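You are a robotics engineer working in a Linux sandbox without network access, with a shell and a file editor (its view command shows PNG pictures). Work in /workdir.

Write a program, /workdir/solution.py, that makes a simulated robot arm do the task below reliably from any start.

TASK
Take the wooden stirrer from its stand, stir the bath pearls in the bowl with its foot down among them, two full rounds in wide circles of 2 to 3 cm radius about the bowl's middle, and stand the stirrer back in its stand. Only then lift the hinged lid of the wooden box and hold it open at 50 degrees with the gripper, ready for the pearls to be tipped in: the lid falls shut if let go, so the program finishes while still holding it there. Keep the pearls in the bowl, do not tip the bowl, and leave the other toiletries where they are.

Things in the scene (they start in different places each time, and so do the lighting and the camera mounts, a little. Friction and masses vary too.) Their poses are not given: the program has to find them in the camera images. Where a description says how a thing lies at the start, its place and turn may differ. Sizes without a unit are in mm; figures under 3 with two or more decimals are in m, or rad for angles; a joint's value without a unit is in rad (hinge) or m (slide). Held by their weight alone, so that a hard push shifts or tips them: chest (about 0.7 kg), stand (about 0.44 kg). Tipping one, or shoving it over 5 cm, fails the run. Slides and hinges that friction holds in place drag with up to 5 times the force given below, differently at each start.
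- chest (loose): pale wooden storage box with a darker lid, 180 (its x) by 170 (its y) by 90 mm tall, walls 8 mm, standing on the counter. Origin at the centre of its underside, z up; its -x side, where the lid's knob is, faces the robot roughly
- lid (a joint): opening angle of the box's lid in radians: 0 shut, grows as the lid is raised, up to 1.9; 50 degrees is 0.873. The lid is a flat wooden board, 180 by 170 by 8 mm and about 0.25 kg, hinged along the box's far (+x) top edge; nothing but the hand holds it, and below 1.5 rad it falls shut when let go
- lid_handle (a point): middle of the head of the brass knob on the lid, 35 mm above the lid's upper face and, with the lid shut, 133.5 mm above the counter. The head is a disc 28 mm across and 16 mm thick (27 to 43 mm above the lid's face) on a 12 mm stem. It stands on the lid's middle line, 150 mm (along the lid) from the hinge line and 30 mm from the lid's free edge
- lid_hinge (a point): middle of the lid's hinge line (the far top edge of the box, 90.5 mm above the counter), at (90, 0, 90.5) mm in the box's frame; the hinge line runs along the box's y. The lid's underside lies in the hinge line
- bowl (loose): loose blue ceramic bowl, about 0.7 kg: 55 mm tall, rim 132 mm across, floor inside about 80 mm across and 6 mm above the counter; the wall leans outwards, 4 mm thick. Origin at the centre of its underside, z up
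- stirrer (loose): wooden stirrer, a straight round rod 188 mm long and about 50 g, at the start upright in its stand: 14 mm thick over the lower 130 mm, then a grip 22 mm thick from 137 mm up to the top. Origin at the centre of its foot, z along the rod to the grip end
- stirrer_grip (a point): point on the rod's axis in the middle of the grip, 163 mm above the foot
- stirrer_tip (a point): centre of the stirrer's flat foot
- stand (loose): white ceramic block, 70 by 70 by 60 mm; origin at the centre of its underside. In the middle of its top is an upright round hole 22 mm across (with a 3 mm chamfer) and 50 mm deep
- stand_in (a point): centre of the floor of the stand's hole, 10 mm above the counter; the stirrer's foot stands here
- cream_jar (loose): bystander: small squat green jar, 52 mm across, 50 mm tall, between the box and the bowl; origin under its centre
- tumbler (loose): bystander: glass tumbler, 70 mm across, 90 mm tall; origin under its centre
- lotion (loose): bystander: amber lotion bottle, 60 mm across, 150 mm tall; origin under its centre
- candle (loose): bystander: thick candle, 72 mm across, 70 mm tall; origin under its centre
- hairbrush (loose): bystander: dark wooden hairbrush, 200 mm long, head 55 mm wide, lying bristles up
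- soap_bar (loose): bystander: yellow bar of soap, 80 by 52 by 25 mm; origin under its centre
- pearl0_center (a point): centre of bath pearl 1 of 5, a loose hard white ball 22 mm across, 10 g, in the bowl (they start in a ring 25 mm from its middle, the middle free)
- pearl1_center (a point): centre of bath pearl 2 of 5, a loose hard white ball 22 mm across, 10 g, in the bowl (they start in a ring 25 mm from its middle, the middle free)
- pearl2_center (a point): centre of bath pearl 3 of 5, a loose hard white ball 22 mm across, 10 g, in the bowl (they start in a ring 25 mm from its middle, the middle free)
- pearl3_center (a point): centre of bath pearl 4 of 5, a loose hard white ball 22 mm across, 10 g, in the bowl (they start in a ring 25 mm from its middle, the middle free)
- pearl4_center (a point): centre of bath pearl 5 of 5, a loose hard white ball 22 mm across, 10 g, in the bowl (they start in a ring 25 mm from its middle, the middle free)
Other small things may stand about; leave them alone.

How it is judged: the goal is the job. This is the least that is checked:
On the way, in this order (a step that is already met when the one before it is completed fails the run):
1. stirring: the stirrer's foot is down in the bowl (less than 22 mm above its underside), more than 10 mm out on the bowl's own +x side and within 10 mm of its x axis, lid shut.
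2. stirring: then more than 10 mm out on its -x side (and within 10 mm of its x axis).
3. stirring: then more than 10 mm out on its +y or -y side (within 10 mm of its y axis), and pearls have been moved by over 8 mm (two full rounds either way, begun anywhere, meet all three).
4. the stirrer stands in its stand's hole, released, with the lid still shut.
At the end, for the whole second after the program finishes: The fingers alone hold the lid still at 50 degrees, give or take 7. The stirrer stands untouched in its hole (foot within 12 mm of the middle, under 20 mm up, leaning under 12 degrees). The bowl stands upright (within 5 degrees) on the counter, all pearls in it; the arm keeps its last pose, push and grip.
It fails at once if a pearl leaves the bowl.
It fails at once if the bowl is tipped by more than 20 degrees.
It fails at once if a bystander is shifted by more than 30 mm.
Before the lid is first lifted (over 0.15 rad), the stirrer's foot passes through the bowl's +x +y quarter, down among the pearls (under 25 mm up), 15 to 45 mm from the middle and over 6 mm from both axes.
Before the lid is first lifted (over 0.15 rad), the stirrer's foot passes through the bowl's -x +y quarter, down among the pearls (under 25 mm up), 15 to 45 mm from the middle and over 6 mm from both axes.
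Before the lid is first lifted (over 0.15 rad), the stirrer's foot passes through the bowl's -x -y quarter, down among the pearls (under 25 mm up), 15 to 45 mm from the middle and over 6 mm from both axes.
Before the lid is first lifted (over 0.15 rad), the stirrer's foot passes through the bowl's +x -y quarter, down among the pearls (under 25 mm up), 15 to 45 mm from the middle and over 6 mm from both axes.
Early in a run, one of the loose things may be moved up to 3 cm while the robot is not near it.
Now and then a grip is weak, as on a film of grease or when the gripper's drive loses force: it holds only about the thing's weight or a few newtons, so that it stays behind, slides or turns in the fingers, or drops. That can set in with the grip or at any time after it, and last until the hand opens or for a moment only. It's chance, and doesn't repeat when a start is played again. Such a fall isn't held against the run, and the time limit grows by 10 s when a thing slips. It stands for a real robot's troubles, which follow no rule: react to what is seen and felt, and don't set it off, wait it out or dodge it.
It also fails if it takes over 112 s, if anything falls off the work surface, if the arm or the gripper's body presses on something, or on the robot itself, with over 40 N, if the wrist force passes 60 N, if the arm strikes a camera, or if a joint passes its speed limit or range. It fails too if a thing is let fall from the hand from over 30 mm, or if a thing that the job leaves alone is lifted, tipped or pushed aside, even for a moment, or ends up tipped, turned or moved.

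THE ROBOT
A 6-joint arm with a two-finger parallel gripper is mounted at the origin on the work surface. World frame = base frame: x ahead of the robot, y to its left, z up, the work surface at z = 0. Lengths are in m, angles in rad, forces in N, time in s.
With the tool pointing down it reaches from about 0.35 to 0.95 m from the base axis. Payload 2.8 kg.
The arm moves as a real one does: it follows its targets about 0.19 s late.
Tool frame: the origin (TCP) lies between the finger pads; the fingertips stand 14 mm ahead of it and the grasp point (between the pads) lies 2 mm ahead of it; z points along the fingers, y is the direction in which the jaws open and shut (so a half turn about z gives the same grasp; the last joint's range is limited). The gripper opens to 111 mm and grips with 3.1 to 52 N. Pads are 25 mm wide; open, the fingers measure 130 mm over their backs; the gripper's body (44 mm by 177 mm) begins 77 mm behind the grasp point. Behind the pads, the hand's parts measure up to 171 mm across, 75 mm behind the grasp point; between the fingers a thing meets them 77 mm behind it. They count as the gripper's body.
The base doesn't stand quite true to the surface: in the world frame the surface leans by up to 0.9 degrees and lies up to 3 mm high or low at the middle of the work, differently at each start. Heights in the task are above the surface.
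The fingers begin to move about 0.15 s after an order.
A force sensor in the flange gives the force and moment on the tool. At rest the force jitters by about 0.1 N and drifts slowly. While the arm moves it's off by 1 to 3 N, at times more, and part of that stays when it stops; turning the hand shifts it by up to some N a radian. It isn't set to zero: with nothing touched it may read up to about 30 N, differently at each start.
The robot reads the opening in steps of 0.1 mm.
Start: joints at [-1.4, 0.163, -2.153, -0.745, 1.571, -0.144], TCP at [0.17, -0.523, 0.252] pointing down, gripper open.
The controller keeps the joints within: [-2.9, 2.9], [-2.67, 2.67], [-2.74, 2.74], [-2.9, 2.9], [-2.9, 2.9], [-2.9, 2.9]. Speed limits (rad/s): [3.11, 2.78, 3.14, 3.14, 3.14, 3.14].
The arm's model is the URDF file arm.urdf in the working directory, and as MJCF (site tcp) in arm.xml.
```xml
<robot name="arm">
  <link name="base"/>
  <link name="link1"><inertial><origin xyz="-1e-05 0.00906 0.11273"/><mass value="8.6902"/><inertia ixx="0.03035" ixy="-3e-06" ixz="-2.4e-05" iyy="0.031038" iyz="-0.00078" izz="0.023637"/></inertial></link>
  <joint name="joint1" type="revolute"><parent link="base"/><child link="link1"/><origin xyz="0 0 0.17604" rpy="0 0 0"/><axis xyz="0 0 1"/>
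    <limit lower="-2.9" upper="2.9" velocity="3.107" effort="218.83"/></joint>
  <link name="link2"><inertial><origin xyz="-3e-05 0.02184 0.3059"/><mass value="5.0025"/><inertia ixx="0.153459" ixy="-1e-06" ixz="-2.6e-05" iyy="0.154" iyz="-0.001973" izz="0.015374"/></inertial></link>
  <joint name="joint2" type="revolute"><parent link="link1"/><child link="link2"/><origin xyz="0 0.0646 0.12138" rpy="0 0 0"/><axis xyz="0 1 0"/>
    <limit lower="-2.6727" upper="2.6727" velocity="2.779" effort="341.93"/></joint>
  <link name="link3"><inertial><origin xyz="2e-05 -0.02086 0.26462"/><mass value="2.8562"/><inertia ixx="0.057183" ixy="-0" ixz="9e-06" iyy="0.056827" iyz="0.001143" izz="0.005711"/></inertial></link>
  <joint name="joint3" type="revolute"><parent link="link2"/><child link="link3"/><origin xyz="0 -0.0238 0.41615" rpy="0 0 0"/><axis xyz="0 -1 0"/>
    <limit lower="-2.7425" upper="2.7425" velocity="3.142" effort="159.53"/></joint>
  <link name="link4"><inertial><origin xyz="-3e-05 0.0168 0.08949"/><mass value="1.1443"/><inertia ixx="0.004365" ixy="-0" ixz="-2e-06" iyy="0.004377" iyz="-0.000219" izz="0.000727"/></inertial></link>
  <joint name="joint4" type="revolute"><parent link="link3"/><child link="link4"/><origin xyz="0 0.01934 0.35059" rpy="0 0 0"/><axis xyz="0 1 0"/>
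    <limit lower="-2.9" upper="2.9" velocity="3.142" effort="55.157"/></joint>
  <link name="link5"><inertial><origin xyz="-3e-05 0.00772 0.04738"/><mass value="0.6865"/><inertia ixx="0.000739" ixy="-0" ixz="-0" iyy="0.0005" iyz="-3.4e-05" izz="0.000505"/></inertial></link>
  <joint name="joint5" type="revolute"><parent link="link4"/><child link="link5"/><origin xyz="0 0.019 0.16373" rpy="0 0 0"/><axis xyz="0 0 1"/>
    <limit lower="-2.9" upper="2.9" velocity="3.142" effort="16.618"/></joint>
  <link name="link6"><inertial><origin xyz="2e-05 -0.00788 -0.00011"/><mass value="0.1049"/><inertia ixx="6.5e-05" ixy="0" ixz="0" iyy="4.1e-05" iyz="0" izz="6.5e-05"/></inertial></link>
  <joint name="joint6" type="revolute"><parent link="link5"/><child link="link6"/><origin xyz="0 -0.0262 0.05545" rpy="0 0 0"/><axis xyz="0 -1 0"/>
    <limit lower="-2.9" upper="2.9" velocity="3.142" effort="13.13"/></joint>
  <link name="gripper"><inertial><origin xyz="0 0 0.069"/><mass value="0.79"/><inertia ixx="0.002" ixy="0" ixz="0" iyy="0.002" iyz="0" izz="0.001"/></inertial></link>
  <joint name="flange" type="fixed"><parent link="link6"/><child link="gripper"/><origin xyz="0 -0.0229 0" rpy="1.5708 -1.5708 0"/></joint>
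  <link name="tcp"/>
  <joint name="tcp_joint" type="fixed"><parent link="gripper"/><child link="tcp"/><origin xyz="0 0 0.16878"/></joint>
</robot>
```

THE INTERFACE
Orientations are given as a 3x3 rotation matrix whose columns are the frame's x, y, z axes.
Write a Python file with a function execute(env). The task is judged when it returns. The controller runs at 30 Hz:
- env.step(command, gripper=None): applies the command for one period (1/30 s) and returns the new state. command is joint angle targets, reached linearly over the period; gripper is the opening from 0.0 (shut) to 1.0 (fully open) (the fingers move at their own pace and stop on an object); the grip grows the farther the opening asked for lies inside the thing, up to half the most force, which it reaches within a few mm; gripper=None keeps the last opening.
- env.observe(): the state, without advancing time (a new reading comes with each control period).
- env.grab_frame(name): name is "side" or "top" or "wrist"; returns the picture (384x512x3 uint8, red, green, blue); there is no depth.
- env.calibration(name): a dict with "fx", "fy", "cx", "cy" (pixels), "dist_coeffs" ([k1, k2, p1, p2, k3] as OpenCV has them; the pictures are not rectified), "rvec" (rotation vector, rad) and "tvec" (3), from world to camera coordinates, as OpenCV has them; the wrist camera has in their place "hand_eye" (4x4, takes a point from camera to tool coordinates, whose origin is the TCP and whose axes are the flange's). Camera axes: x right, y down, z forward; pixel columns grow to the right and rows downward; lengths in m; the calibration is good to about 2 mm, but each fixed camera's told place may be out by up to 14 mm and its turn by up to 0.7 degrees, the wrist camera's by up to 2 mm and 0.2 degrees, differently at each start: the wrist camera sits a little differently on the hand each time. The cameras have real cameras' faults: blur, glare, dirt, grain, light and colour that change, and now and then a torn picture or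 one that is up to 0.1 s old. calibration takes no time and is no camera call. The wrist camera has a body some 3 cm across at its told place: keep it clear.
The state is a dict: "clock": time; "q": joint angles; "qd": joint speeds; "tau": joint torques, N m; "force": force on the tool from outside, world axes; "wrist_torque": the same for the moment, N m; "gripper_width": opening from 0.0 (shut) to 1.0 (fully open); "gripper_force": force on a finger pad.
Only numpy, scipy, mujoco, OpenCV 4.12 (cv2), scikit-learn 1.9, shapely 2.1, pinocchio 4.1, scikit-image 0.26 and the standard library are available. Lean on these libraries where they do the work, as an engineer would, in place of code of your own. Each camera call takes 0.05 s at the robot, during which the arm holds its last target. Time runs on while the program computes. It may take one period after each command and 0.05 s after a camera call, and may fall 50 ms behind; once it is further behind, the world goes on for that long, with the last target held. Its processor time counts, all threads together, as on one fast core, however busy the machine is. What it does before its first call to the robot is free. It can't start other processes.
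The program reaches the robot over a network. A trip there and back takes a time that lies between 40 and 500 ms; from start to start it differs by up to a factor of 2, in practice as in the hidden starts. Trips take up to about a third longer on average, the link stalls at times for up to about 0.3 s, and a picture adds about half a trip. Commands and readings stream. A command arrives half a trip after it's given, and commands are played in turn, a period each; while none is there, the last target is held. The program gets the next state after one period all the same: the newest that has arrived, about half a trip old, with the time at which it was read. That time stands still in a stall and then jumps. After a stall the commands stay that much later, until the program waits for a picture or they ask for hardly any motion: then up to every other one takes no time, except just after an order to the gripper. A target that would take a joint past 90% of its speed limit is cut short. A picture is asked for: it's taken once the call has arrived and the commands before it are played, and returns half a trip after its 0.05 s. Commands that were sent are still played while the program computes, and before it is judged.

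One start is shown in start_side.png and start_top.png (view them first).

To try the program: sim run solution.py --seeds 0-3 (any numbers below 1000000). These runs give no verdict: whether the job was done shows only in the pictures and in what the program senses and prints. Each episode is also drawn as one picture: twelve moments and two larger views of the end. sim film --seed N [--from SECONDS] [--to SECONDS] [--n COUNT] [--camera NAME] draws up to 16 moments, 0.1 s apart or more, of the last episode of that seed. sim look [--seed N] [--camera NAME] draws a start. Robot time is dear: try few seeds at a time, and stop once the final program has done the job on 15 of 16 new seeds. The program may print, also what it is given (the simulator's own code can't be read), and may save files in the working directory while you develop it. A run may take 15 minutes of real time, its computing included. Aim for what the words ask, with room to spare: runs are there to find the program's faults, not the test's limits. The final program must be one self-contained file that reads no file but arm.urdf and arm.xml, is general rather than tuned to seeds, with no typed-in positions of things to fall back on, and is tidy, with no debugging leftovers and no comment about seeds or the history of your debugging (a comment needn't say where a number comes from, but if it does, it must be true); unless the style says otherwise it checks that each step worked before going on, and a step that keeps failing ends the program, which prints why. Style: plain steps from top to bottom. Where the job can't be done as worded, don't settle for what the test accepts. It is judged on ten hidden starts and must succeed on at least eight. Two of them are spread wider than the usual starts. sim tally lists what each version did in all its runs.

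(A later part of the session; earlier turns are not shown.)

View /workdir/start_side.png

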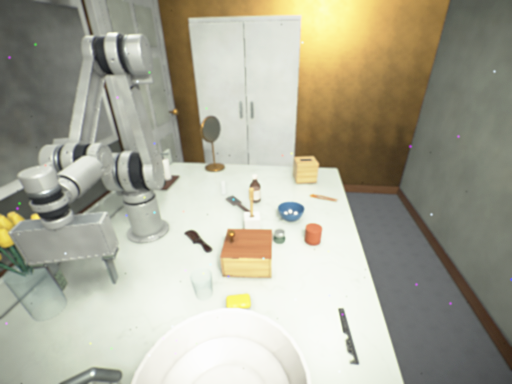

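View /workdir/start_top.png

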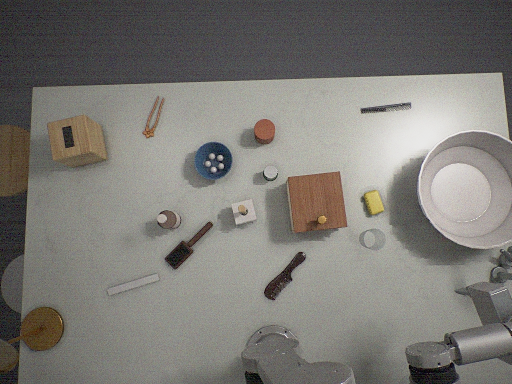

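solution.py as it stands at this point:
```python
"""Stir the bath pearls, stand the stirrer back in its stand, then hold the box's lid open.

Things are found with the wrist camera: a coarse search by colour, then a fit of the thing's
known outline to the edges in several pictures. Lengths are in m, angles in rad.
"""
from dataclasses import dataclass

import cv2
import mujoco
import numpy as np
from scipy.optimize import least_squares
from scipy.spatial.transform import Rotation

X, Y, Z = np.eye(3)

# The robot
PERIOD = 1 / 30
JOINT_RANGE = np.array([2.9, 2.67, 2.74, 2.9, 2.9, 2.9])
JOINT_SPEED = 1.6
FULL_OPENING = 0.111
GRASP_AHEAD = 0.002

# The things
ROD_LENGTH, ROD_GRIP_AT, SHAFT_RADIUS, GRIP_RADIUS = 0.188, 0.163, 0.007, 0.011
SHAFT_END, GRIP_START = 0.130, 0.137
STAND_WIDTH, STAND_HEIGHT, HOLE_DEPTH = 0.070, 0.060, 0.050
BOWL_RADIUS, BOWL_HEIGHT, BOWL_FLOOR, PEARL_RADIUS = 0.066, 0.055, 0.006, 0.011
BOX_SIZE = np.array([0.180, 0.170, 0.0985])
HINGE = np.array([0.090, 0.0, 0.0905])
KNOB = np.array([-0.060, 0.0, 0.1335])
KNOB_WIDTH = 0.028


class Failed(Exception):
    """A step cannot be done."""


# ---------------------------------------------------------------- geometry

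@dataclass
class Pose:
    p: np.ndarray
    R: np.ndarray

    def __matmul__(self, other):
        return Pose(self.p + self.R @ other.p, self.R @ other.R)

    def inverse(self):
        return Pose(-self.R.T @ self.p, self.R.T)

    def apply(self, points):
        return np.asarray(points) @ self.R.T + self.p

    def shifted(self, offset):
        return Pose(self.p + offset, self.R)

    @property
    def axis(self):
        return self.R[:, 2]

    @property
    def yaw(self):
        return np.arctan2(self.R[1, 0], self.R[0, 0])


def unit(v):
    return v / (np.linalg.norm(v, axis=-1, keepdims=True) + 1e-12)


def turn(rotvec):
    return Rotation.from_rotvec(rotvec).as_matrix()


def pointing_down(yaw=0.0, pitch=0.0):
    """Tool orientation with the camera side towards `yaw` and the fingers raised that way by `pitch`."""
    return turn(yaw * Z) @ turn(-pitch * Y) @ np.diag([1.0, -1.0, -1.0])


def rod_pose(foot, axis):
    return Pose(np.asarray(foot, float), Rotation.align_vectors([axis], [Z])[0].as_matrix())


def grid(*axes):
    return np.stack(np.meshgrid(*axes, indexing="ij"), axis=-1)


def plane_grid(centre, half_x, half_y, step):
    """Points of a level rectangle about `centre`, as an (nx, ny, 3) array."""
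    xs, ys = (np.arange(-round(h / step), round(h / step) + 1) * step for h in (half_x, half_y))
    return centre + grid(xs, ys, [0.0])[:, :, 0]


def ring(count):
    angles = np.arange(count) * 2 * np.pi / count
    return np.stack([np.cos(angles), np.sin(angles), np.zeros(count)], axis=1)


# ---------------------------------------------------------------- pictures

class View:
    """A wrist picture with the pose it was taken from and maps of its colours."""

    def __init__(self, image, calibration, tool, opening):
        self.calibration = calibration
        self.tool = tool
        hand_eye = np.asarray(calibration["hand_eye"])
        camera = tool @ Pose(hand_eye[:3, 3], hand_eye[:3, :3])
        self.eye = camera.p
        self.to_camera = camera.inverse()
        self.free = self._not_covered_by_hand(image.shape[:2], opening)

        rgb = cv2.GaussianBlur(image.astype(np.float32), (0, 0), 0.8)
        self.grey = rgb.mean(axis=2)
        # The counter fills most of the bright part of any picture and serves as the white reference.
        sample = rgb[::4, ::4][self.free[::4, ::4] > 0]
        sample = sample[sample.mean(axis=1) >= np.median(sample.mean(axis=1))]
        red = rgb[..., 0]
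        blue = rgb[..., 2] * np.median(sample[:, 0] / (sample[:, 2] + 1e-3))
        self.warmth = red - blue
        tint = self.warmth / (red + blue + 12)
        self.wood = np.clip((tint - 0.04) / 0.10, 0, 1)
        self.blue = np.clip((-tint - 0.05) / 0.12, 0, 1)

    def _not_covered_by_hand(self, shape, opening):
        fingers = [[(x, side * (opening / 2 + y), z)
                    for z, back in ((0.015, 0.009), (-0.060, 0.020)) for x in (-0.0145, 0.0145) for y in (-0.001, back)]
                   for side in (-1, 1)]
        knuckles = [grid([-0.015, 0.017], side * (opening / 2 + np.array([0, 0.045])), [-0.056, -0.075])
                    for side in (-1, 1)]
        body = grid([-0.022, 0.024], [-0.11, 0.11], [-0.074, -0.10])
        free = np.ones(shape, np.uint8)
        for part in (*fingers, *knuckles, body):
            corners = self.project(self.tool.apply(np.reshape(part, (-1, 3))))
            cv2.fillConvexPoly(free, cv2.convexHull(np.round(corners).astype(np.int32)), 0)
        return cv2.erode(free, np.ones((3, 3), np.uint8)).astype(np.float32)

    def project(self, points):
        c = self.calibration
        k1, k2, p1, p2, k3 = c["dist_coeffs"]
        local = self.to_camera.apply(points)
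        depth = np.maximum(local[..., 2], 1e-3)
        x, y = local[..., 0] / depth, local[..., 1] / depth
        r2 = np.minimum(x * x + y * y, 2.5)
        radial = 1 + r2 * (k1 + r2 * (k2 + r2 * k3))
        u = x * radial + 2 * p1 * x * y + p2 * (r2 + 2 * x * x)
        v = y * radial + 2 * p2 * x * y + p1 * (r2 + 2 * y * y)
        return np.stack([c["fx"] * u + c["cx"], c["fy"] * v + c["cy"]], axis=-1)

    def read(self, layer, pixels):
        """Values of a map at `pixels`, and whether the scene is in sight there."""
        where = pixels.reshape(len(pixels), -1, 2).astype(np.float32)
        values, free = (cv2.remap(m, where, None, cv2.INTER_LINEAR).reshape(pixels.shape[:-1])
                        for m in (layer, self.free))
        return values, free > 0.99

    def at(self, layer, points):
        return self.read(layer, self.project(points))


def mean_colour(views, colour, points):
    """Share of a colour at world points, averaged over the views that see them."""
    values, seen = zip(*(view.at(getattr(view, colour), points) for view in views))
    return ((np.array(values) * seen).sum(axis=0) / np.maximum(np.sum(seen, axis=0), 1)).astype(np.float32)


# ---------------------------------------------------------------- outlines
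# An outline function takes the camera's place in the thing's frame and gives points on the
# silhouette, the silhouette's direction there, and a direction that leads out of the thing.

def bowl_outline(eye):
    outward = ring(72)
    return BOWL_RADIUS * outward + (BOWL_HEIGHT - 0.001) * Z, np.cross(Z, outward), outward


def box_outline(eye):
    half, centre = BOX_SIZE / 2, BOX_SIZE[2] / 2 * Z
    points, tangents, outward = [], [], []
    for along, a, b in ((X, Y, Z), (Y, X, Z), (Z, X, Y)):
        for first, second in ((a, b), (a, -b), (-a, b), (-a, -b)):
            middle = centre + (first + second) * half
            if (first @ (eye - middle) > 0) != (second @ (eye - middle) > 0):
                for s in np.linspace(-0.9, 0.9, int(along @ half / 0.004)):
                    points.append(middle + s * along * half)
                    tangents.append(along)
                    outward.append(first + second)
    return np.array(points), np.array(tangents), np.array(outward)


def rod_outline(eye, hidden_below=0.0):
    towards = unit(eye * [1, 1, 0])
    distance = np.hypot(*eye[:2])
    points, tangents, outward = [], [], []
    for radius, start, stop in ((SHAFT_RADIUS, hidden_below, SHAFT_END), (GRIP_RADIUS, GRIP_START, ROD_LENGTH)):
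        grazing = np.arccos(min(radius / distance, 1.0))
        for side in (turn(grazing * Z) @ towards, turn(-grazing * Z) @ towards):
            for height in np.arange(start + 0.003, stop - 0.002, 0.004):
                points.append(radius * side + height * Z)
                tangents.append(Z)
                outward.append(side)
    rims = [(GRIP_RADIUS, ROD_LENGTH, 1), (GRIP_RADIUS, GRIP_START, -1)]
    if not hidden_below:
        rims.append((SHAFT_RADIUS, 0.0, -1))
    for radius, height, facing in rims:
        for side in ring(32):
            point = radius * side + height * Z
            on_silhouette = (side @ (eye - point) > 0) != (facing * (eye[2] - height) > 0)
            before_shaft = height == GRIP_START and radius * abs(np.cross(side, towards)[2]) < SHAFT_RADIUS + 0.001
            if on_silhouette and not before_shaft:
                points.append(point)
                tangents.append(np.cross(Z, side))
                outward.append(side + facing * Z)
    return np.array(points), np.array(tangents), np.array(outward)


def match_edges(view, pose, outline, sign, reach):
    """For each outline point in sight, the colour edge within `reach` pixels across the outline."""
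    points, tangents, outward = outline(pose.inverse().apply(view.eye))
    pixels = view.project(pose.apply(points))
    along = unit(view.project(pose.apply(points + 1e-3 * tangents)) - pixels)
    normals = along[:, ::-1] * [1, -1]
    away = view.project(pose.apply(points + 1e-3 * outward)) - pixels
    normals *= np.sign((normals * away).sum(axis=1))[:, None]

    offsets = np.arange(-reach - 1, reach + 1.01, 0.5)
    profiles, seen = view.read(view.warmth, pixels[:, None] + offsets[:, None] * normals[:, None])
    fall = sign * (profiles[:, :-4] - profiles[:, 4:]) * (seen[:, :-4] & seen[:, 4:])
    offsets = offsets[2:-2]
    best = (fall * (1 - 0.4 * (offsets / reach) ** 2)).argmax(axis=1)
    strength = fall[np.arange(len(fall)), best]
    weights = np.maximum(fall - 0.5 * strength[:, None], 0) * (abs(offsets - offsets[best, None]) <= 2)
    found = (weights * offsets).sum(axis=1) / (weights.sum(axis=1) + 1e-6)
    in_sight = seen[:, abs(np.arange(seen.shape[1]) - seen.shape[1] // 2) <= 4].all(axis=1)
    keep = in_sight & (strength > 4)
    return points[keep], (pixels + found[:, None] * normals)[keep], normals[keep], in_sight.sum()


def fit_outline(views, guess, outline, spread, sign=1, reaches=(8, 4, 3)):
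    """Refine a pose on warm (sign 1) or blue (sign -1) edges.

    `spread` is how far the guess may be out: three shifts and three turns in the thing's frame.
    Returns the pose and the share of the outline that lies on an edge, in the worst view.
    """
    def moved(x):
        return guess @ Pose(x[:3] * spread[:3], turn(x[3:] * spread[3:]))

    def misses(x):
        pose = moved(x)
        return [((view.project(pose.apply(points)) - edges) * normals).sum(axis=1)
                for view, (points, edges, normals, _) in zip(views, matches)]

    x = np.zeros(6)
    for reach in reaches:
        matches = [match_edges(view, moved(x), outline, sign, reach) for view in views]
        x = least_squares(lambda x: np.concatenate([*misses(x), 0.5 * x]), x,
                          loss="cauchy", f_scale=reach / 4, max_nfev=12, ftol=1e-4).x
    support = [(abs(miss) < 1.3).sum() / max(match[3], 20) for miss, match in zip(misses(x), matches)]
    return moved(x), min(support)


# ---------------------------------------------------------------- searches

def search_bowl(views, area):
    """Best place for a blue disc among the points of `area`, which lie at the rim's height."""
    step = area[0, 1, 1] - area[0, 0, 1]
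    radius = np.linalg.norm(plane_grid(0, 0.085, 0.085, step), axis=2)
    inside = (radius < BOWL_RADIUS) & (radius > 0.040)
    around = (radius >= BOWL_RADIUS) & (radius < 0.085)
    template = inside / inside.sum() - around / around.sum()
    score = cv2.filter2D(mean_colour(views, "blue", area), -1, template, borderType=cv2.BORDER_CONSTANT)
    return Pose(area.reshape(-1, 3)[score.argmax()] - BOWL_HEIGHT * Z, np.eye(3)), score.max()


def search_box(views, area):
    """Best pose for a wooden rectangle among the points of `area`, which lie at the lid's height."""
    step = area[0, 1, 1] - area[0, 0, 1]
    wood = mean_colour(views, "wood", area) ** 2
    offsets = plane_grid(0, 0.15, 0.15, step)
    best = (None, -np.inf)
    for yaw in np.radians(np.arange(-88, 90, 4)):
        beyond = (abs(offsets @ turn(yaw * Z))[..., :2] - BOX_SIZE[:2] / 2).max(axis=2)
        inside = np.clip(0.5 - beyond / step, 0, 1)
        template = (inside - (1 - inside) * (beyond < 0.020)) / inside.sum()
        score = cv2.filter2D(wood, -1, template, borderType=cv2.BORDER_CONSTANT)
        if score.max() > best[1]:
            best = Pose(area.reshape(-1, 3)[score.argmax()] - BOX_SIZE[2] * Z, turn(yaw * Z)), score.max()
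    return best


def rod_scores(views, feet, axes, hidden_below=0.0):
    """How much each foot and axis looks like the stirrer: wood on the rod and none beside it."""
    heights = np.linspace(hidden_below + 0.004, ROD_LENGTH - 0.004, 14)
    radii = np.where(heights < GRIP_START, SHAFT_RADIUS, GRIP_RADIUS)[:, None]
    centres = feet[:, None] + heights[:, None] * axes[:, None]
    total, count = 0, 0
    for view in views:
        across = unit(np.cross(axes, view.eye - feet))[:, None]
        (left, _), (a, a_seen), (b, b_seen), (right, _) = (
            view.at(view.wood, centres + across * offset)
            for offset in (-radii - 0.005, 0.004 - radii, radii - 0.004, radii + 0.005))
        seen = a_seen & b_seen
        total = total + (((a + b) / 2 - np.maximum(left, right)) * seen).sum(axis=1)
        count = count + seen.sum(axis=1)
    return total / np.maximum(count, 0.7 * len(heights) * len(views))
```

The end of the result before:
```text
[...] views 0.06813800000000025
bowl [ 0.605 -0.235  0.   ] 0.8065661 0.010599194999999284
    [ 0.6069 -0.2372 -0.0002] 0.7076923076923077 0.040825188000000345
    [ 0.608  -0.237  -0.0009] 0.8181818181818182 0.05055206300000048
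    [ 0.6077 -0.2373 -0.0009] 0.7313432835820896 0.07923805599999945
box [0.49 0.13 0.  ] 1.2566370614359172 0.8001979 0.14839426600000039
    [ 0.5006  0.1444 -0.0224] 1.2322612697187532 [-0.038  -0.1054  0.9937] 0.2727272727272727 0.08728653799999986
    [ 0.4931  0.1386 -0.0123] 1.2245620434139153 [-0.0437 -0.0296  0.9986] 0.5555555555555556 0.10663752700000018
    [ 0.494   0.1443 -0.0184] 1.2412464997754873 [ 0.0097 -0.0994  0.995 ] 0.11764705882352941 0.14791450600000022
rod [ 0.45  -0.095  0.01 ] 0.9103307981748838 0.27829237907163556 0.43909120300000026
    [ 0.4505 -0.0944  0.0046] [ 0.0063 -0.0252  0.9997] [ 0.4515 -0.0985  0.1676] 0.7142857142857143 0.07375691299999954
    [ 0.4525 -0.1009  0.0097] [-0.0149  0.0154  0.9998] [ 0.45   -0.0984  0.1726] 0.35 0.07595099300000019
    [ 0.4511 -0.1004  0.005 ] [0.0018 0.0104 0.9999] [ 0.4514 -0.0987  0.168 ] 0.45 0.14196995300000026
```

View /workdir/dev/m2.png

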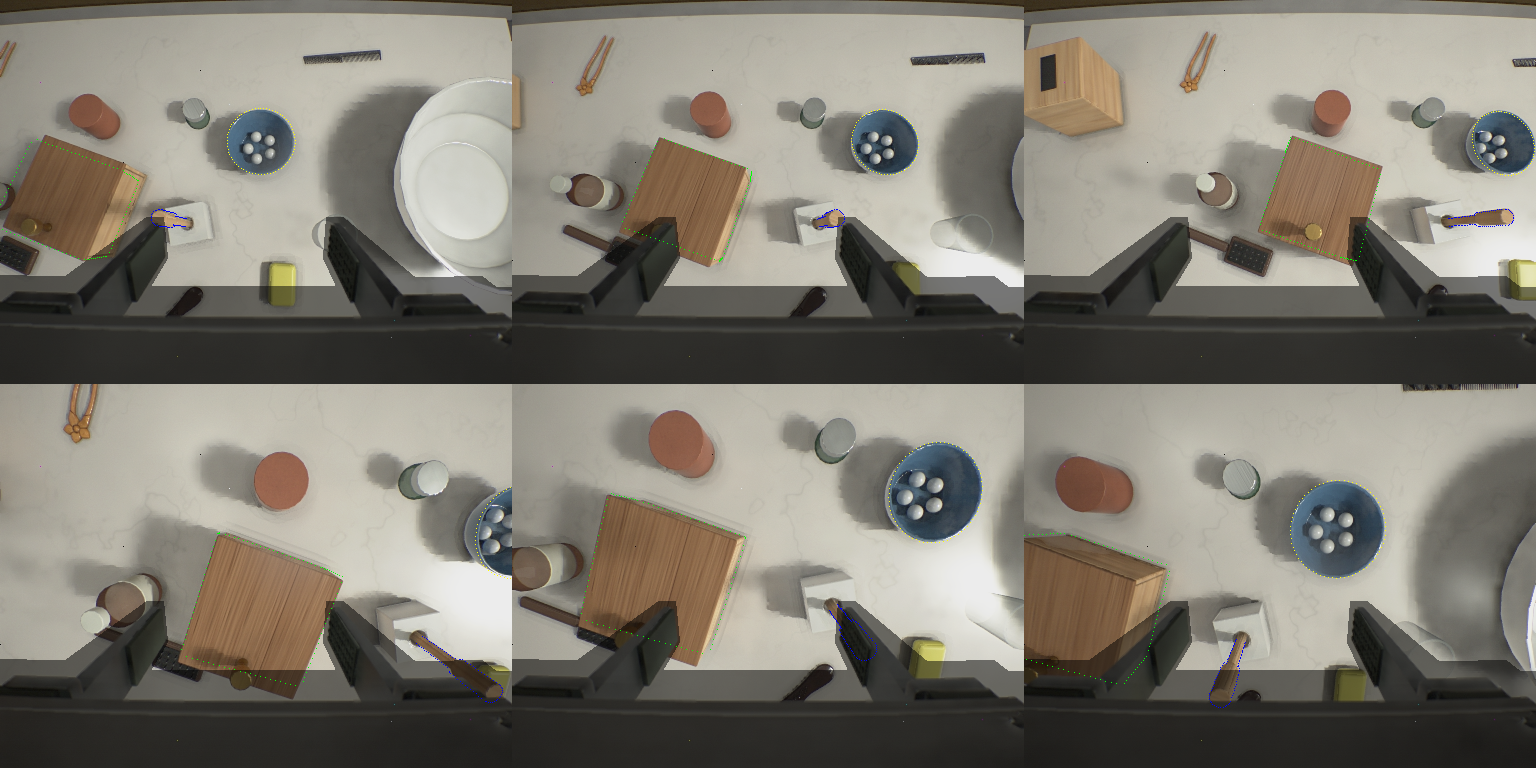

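```bash
cd /workdir; python3 - <<'E'
s=open('solution.py').read()
s=s.replace("body = grid([-0.022, 0.024], [-0.11, 0.11], [-0.074, -0.10])","body = grid([-0.022, 0.021], [-0.11, 0.11], [-0.078, -0.10])")
s=s.replace('''    """A step cannot be done."""
''','''    """A step cannot be done."""


class Slipped(Exception):
    """The fingers have lost what they held."""
''')
s=s.replace("KNOB_WIDTH = 0.028\n",'''KNOB_WIDTH = 0.028

# The job
CARRY_HEIGHT = 0.165  # of the stirrer's foot: above everything on the counter
STIR_RADIUS = 0.026
STIR_HEIGHT = 0.012  # of the foot: off the bowl's floor, below the pearls' middles
ROUND_TIME = 3.2
LID_ANGLE = np.radians(50)
''')
s+='''

# ---------------------------------------------------------------- the robot

def ease(t):
    return t ** 3 * (10 - 15 * t + 6 * t * t)


def eased_steps(duration):
    count = max(int(np.ceil(duration / PERIOD)), 1)
    return ease(np.arange(1, count + 1) / count)


class Robot:
    def __init__(self, env):
        self.model = mujoco.MjModel.from_xml_path("arm.xml")
        self.data = mujoco.MjData(self.model)
        self.env = env
        self.calibration = env.calibration("wrist")
        self.state = env.observe()
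        self.target = np.array(self.state["q"])
        self.opening = FULL_OPENING
        self.held_width = None

    def say(self, message):
        print(f"[{self.state['clock']:5.1f} s] {message}")

    def forward(self, q):
        self.data.qpos[:] = q
        mujoco.mj_kinematics(self.model, self.data)
        return Pose(self.data.site_xpos[0].copy(), self.data.site_xmat[0].reshape(3, 3).copy())

    def solve(self, goal, seed=None):
        """Joint angles for a tool pose, near `seed` or else elbow up; None if out of reach."""
        if seed is None:
            heading = np.arctan2(goal.p[1], goal.p[0]) - 0.15
            spin = (heading - np.arctan2(goal.R[0, 1], -goal.R[1, 1]) + np.pi) % (2 * np.pi) - np.pi
            seed = [heading, 0.2, -2.0, -0.63, np.pi / 2, spin]
        q, jacobian = np.array(seed, float), np.zeros((6, 6))
        for _ in range(40):
            pose = self.forward(q)
            error = np.r_[goal.p - pose.p, cv2.Rodrigues(goal.R @ pose.R.T)[0].ravel()]
            if abs(error).max() < 3e-5:
                return q if (abs(q) < JOINT_RANGE - 0.01).all() else None
            mujoco.mj_comPos(self.model, self.data)
            mujoco.mj_jacSite(self.model, self.data, jacobian[:3], jacobian[3:], 0)
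            change = jacobian.T @ np.linalg.solve(jacobian @ jacobian.T + 1e-5 * np.eye(6), error)
            q += change * min(1.0, 0.3 / abs(change).max())
        return None

    def must_solve(self, goal, seed=None):
        q = self.solve(goal, seed)
        if q is None:
            raise Failed(f"the hand cannot reach {goal.p.round(3)}")
        return q

    @property
    def aim(self):
        """The tool pose last asked for."""
        return self.forward(self.target)

    @property
    def tool(self):
        """The tool pose last measured."""
        return self.forward(self.state["q"])

    @property
    def width(self):
        return self.state["gripper_width"] * FULL_OPENING

    @property
    def force(self):
        return np.array(self.state["force"])

    def step(self, q):
        self.target = q
        self.state = self.env.step(q, self.opening / FULL_OPENING)
        if self.held_width and self.width < self.held_width - 0.010:
            self.held_width = None
            raise Slipped

    def step_to(self, goal):
        self.step(self.must_solve(goal, self.target))

    def hold(self, duration):
        for _ in range(round(duration / PERIOD)):
            self.step(self.target)

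    def settle(self, tolerance=0.002):
        for _ in range(45):
            if np.linalg.norm(self.tool.p - self.aim.p) < tolerance and abs(self.state["qd"]).max() < 10 * tolerance:
                return
            self.step(self.target)

    def swing(self, goal):
        """Move in joint space; only for use above everything on the counter."""
        start, change = self.target, self.must_solve(goal) - self.target
        for s in eased_steps(max(0.7, 1.875 * abs(change).max() / JOINT_SPEED)):
            self.step(start + s * change)

    def move(self, goal, speed=0.25, force_limit=None):
        """Move in a straight line. Returns False, having backed off, if the force limit is met."""
        start = self.aim
        shift, rotation = goal.p - start.p, Rotation.from_matrix(goal.R @ start.R.T).as_rotvec()
        duration = max(0.35 + np.linalg.norm(shift) / speed, 1.5 * np.linalg.norm(rotation))
        path = [self.target]
        for s in eased_steps(duration):
            path.append(self.must_solve(Pose(start.p + s * shift, turn(s * rotation) @ start.R), path[-1]))
        slower = max(1.0, abs(np.diff(path, axis=0)).max() / PERIOD / JOINT_SPEED)
        ticks = np.linspace(0, len(path) - 1, int(np.ceil(len(path) * slower)))[1:]
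        path = np.stack([np.interp(ticks, np.arange(len(path)), joint) for joint in np.transpose(path)], axis=1)

        if force_limit is None:
            for q in path:
                self.step(q)
            return True
        free = self.force
        for q in [*path, *[path[-1]] * 12]:
            self.step(q)
            if np.linalg.norm(self.force - free) > force_limit:
                self.move(self.tool.shifted(-0.004 * unit(shift)))
                return False
        return True

    def rise(self, height):
        aim = self.aim
        if aim.p[2] < height:
            self.move(aim.shifted((height - aim.p[2]) * Z))

    def grip(self, width):
        """Close on a thing of the given width and tell whether it is held."""
        self.opening = 0.0
        widths = []
        for _ in range(75):
            self.step(self.target)
            widths.append(self.width)
            stopped = len(widths) > 8 and np.ptp(widths[-5:]) < 0.0003
            if stopped and (self.state["gripper_force"] > 0.1 or self.width < width / 2):
                break
        if abs(self.width - width) > 0.004:
            return False
        self.held_width = self.width
        return True

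    def release(self, opening):
        self.held_width = None
        self.opening = opening
        for _ in range(60):
            self.step(self.target)
            if self.width > opening - 0.004:
                return

    def picture(self):
        self.settle()
        image = self.env.grab_frame("wrist")
        self.state = self.env.observe()
        return View(image, self.calibration, self.tool, self.width)

    def look_from(self, poses):
        views = []
        for pose in poses:
            self.swing(pose)
            views.append(self.picture())
        return views


# ---------------------------------------------------------------- finding things

def heading_of(point):
    return np.arctan2(point[1], point[0])


def viewpoints(robot, place, height, offsets, yaw=None):
    """Tool-down poses at (ahead, left) offsets from `place`, starting with the nearer end."""
    yaw = heading_of(place) if yaw is None else yaw
    poses = []
    for ahead, left in offsets:
        p = place + turn(yaw * Z) @ [ahead, left, 0]
        p[:2] *= max(1.0, 0.39 / np.hypot(*p[:2]))
        poses.append(Pose(np.array([p[0], p[1], height]), pointing_down(yaw)))
    nearer_first = np.linalg.norm(poses[0].p - robot.aim.p) <= np.linalg.norm(poses[-1].p - robot.aim.p)
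    return poses if nearer_first else poses[::-1]


def survey(robot):
    """Three pictures that cover the part of the counter in front of the robot."""
    poses = [Pose(np.array([x, y, 0.44]), pointing_down(0, 0.33))
             for x, y in ((0.38, -0.20), (0.44, 0.0), (0.38, 0.20))]
    return robot.look_from(poses)


def work_area(height):
    return plane_grid(np.array([0.58, 0.0, height]), 0.33, 0.52, 0.005)


def standing_outline(eye):
    return rod_outline(eye, hidden_below=HOLE_DEPTH + 0.005)


def search_standing_rod(views, feet):
    feet = feet.reshape(-1, 3)
    scores = rod_scores(views, feet, np.tile(Z, (len(feet), 1)), HOLE_DEPTH + 0.005)
    return rod_pose(feet[scores.argmax()], Z), scores.max()


def locate_standing_rod(robot, near):
    """The stirrer's pose if it stands with its foot within a few cm of `near`, else None."""
    views = robot.look_from(viewpoints(robot, near, 0.255, [(-0.02, -0.07), (-0.02, 0.07)]))
    guess, score = search_standing_rod(views, plane_grid(near, 0.045, 0.045, 0.003))
    rod, support = fit_outline(views, guess, standing_outline, np.array([0.02, 0.02, 0.01, 0.15, 0.15, 0.001]))
    robot.say(f"rod {rod.p.round(4)} {rod.axis.round(3)} score {score:.2f} support {support:.2f}")
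    return rod if support > 0.4 else None


def rod_in_hand(view, expected):
    """The held stirrer's pose in the tool frame."""
    rod, support = fit_outline([view], view.tool @ expected, rod_outline,
                               np.array([0.004, 0.002, 0.004, 0.01, 0.05, 0.001]))
    held = view.tool.inverse() @ rod
    print(f"   held foot {(1000*held.p).round(1)} grip {(1000*held.apply(ROD_GRIP_AT*Z)).round(1)} support {support:.2f}")
    return held


def locate_box(robot, rough):
    for _ in range(3):
        yaw = heading_of(rough.p)
        views = robot.look_from(viewpoints(robot, rough.p, 0.30, [(-0.06, -0.06), (-0.06, 0.06)], yaw))
        rough, _ = search_box(views, plane_grid(rough.p + BOX_SIZE[2] * Z, 0.2, 0.2, 0.004))
        quarter = turn(-np.sign(rough.yaw) * np.pi / 2 * Z)
        fits = [fit_outline(views, Pose(rough.p, R), box_outline, np.array([0.02, 0.02, 0.005, 0.004, 0.004, 0.2]))
                for R in (rough.R, quarter @ rough.R)]
        box, support = max(fits, key=lambda fit: fit[1])
        robot.say(f"box {box.p.round(4)} {box.yaw:.3f} {box.axis.round(3)} support {[round(f[1],2) for f in fits]}")
        if support > 0.6:
            return box
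    raise Failed("the box cannot be made out")


# ---------------------------------------------------------------- the stirrer

def tool_for(held, foot, yaw):
    """Tool pose that holds the stirrer upright with its foot at `foot`."""
    R = pointing_down(yaw, np.arctan2(held.axis[0], -held.axis[2]))
    return Pose(foot - R @ held.p, R)


def take_from_stand(robot, rod):
    R = Rotation.align_vectors([rod.axis], [Z])[0].as_matrix() @ pointing_down(heading_of(rod.p))
    grasp = Pose(rod.apply((ROD_GRIP_AT + GRASP_AHEAD) * Z), R)
    robot.opening = 0.06
    robot.move(grasp.shifted(0.065 * rod.axis))
    robot.move(grasp, speed=0.1, force_limit=10)
    if not robot.grip(2 * GRIP_RADIUS):
        raise Slipped
    robot.say(f"grip {robot.width:.4f} {robot.state['gripper_force']:.1f}")
    held = rod_in_hand(robot.picture(), grasp.inverse() @ rod)
    robot.move(grasp.shifted(0.03 * rod.axis), speed=0.1)
    held = rod_in_hand(robot.picture(), held)
    robot.move(grasp.shifted(CARRY_HEIGHT * rod.axis), speed=0.2)
    return held


def stir(robot, held, bowl):
    views = robot.look_from(viewpoints(robot, bowl.p, CARRY_HEIGHT + ROD_GRIP_AT, [(-0.02, -0.06), (-0.02, 0.06)]))
    guess, _ = search_bowl(views, plane_grid(bowl.p + BOWL_HEIGHT * Z, 0.14, 0.14, 0.003))
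    bowl, support = fit_outline(views, guess, bowl_outline, np.array([0.02, 0.02, 0.005, 0.003, 0.003, 0.001]), -1)
    robot.say(f"bowl {bowl.p.round(4)} support {support:.2f}")
    held = rod_in_hand(views[-1], held)
    yaw = heading_of(bowl.p)
    robot.move(tool_for(held, bowl.p + CARRY_HEIGHT * Z, yaw))
    robot.move(tool_for(held, bowl.p + 0.04 * Z, yaw))
    held = rod_in_hand(robot.picture(), held)
    centre = tool_for(held, bowl.p + STIR_HEIGHT * Z, yaw)
    robot.move(centre, speed=0.04, force_limit=5)
    rounds = 3.2
    for done in np.linspace(0, rounds, round(rounds * ROUND_TIME / PERIOD)):
        radius = STIR_RADIUS * ease(min(done / 0.75, (rounds - done) / 0.35, 1.0))
        robot.step_to(centre.shifted(radius * turn(2 * np.pi * done * Z) @ X))
    held = rod_in_hand(robot.picture(), held)
    robot.move(tool_for(held, bowl.p + CARRY_HEIGHT * Z, yaw), speed=0.2)
    return held


def put_back(robot, held, hole):
    view, = robot.look_from(viewpoints(robot, hole, CARRY_HEIGHT + ROD_GRIP_AT, [(-0.04, 0.0)]))
    held = rod_in_hand(view, held)
    yaw = heading_of(hole)
    robot.move(tool_for(held, hole * [1, 1, 0] + CARRY_HEIGHT * Z, yaw))
    robot.move(tool_for(held, hole + (HOLE_DEPTH + 0.008) * Z, yaw))
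    held = rod_in_hand(robot.picture(), held)
    print(robot.move(tool_for(held, hole + (HOLE_DEPTH - 0.008) * Z, yaw), speed=0.03, force_limit=5))
    print(robot.move(tool_for(held, hole + 0.003 * Z, yaw), speed=0.06, force_limit=8))
    robot.release(0.06)
    robot.move(robot.aim.shifted(-0.07 * robot.aim.axis))


# ---------------------------------------------------------------- the lid

def open_lid(robot, box):
    hinge = box.apply(HINGE)

    def swung(pose, angle):
        rotation = turn(angle * box.R[:, 1])
        return Pose(hinge + rotation @ (pose.p - hinge), rotation @ pose.R)

    def grasp_with(pitch):
        R = box.R @ pointing_down(0, pitch)
        return Pose(box.apply(KNOB) - GRASP_AHEAD * R[:, 2], R)

    def ease_of(pitch):
        ends = [robot.solve(swung(grasp_with(pitch), angle)) for angle in (0, LID_ANGLE)]
        if any(q is None for q in ends):
            return -np.inf
        return min(JOINT_RANGE[2] + ends[0][2], (-ends[1][2] - 0.4) / 3)

    pitch = max(np.radians(np.arange(-5, 26, 5)), key=ease_of)
    grasp = grasp_with(pitch)
    robot.opening = 0.06
    robot.move(grasp.shifted(0.06 * Z))
    robot.move(grasp, speed=0.08, force_limit=10)
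    robot.picture()
    free = robot.force
    if not robot.grip(KNOB_WIDTH):
        raise Slipped
    robot.say(f"knob pitch {pitch:.2f} width {robot.width:.4f} force {(robot.force - free) @ box.R}")
    robot.picture()
    for i, s in enumerate(eased_steps(4.0)):
        robot.step_to(swung(grasp, s * LID_ANGLE))
        if i % 12 == 0:
            print("  ", round(s * 50), ((robot.force - free) @ box.R).round(1), round(robot.width, 4))
    robot.picture()
    robot.hold(0.5)
    print("  ", ((robot.force - free) @ box.R).round(1), round(robot.width, 4))


def execute(env):
    robot = Robot(env)
    views = survey(robot)
    bowl, bowl_score = search_bowl(views, work_area(BOWL_HEIGHT))
    box, box_score = search_box(views, work_area(BOX_SIZE[2]))
    rod, rod_score = search_standing_rod(views, work_area(STAND_HEIGHT - HOLE_DEPTH)[10:-20, 20:-20])
    robot.say(f"{bowl.p} {bowl_score:.2f} {box.p} {box_score:.2f} {rod.p} {rod_score:.2f}")
    rod = locate_standing_rod(robot, rod.p)
    mouth = rod.apply(HOLE_DEPTH * Z)
    held = take_from_stand(robot, rod)
    held = stir(robot, held, bowl)
    put_back(robot, held, mouth - HOLE_DEPTH * Z)
    locate_standing_rod(robot, mouth - HOLE_DEPTH * Z)
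    open_lid(robot, locate_box(robot, box))
'''
open('solution.py','w').write(s)
E
cat > dev/tail.py <<'E'

# ---- development recorder
_execute = execute
def execute(env):
    import pickle, hashlib, traceback
    class Rec:
        def __init__(s): s.log=[]; s.pics=[]
        def step(s,q,g=None):
            st=env.step(q,g); s.log.append((np.array(q),g,st)); return st
        def observe(s): return env.observe()
        def calibration(s,n): return env.calibration(n)
        def grab_frame(s,n):
            im=env.grab_frame(n); s.pics.append((n,im,env.observe())); return im
    r=Rec(); tag=hashlib.md5(env.calibration('top')['tvec'].tobytes()).hexdigest()[:4]+globals().get('SUFFIX','')
    print('tag',tag)
    try: _execute(r)
    except Exception: print(traceback.format_exc())
    finally: pickle.dump((env.calibration('wrist'),r.pics,r.log),open(f'/workdir/dev/data/run_{tag}.pkl','wb'))
E
cat > dev/go.sh <<'E'
#!/bin/bash
# usage: go.sh seeds [extra files]
cd /workdir; s=$1; shift; cat solution.py "$@" dev/tail.py > dev/rec.py; sim run dev/rec.py --seeds $s
E
chmod +x dev/go.sh
cat > dev/sheet.py <<'E'
import sys,pickle,cv2,numpy as np
c,pics,log=pickle.load(open(f'/workdir/dev/data/run_{sys.argv[1]}.pkl','rb'))
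idx=[int(a) for a in sys.argv[2:]] or range(len(pics))
ims=[]
for i in idx:
    im=pics[i][1][...,::-1].copy();cv2.putText(im,f"{i} t={pics[i][2]['clock']:.1f}",(5,375),0,.6,(0,255,255),1);ims.append(im)
n=4 if len(ims)>9 else 3
while len(ims)%n: ims.append(ims[0]*0)
cv2.imwrite('/workdir/dev/sheet.png',np.vstack([np.hstack(ims[i:i+n]) for i in range(0,len(ims),n)]))
E
dev/go.sh 0
```

```text
seed 0: ran (57.39 s, 0.31 s of it while the program computed)
  peaks (forces smoothed over 0.04 s; joint_speed as a share of its limit): {'wrist_N': 18.63, 'joint_speed': 0.54}
  printed:
    tag 5cf0
    [  5.0 s] [ 0.62  -0.195  0.   ] 0.79 [0.495 0.245 0.   ] 0.88 [ 0.45 -0.05  0.01] 0.85
    [  8.4 s] rod [ 0.4476 -0.0554  0.0087] [ 0.002 -0.002  1.   ] score 0.98 support 0.90
    [ 11.2 s] grip 0.0213 26.0
       held foot [ -7.   -1.3 166. ] grip [-0.8 -0.1  3.1] support 0.94
       held foot [ -3.5  -1.3 176.1] grip [-7.1 -0.6 13.1] support 0.95
    [ 17.1 s] bowl [ 0.6185 -0.1937 -0.0028] support 0.99
       held foot [ -7.1  -2.2 190. ] grip [-16.9  -1.3  27.3] support 0.90
       held foot [ -2.6  -1.1 171.3] grip [-3.8 -0.2  8.3] support 0.98
       held foot [ -2.1  -0.8 168.5] grip [-1.9  0.1  5.5] support 0.98
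       held foot [ -4.9  -1.4 178.7] grip [-9.1 -0.9 15.8] support 0.94
       held foot [ -3.8  -1.3 176.9] grip [-8.5 -0.8 14. ] support 0.92
    True
    True
    [ 44.2 s] rod [ 0.4491 -0.0574  0.0087] [0.051 0.001 0.999] score 0.90 support 0.89
    [ 47.1 s] box [5.004e-01 2.467e-01 2.000e-04] -0.036 [-0.002 -0.001  1.   ] support [np.float64(1.0), np.float64(1.0)]
    [ 50.6 s] knob pitch 0.09 width 0.0271 force [-0.49645187  0.61121475  0.21250311]
       0 [-0.5  0.5  0.2] 0.0271
       1 [-0.7  0.6  0.1] 0.0271
       3 [ 2.1  2.3 11.9] 0.0271
       9 [-1.3  0.8 -1.4] 0.0271
       17 [-1.6 -0.4  0. ] 0.0271
       26 [-1.9 -0.7  2.1] 0.0271
       35 [-2.   0.7  1.6] 0.0271
       42 [-0.8 -0.1  3.4] 0.0271
       47 [-1.2 -0.3  5.5] 0.0271
       50 [ 1.1 -0.7  3.4] 0.0271
       [0.9 0.  3.9] 0.0271
seed 0 drawn, picture: /workdir/pics/film_5_0.png
1 run
```

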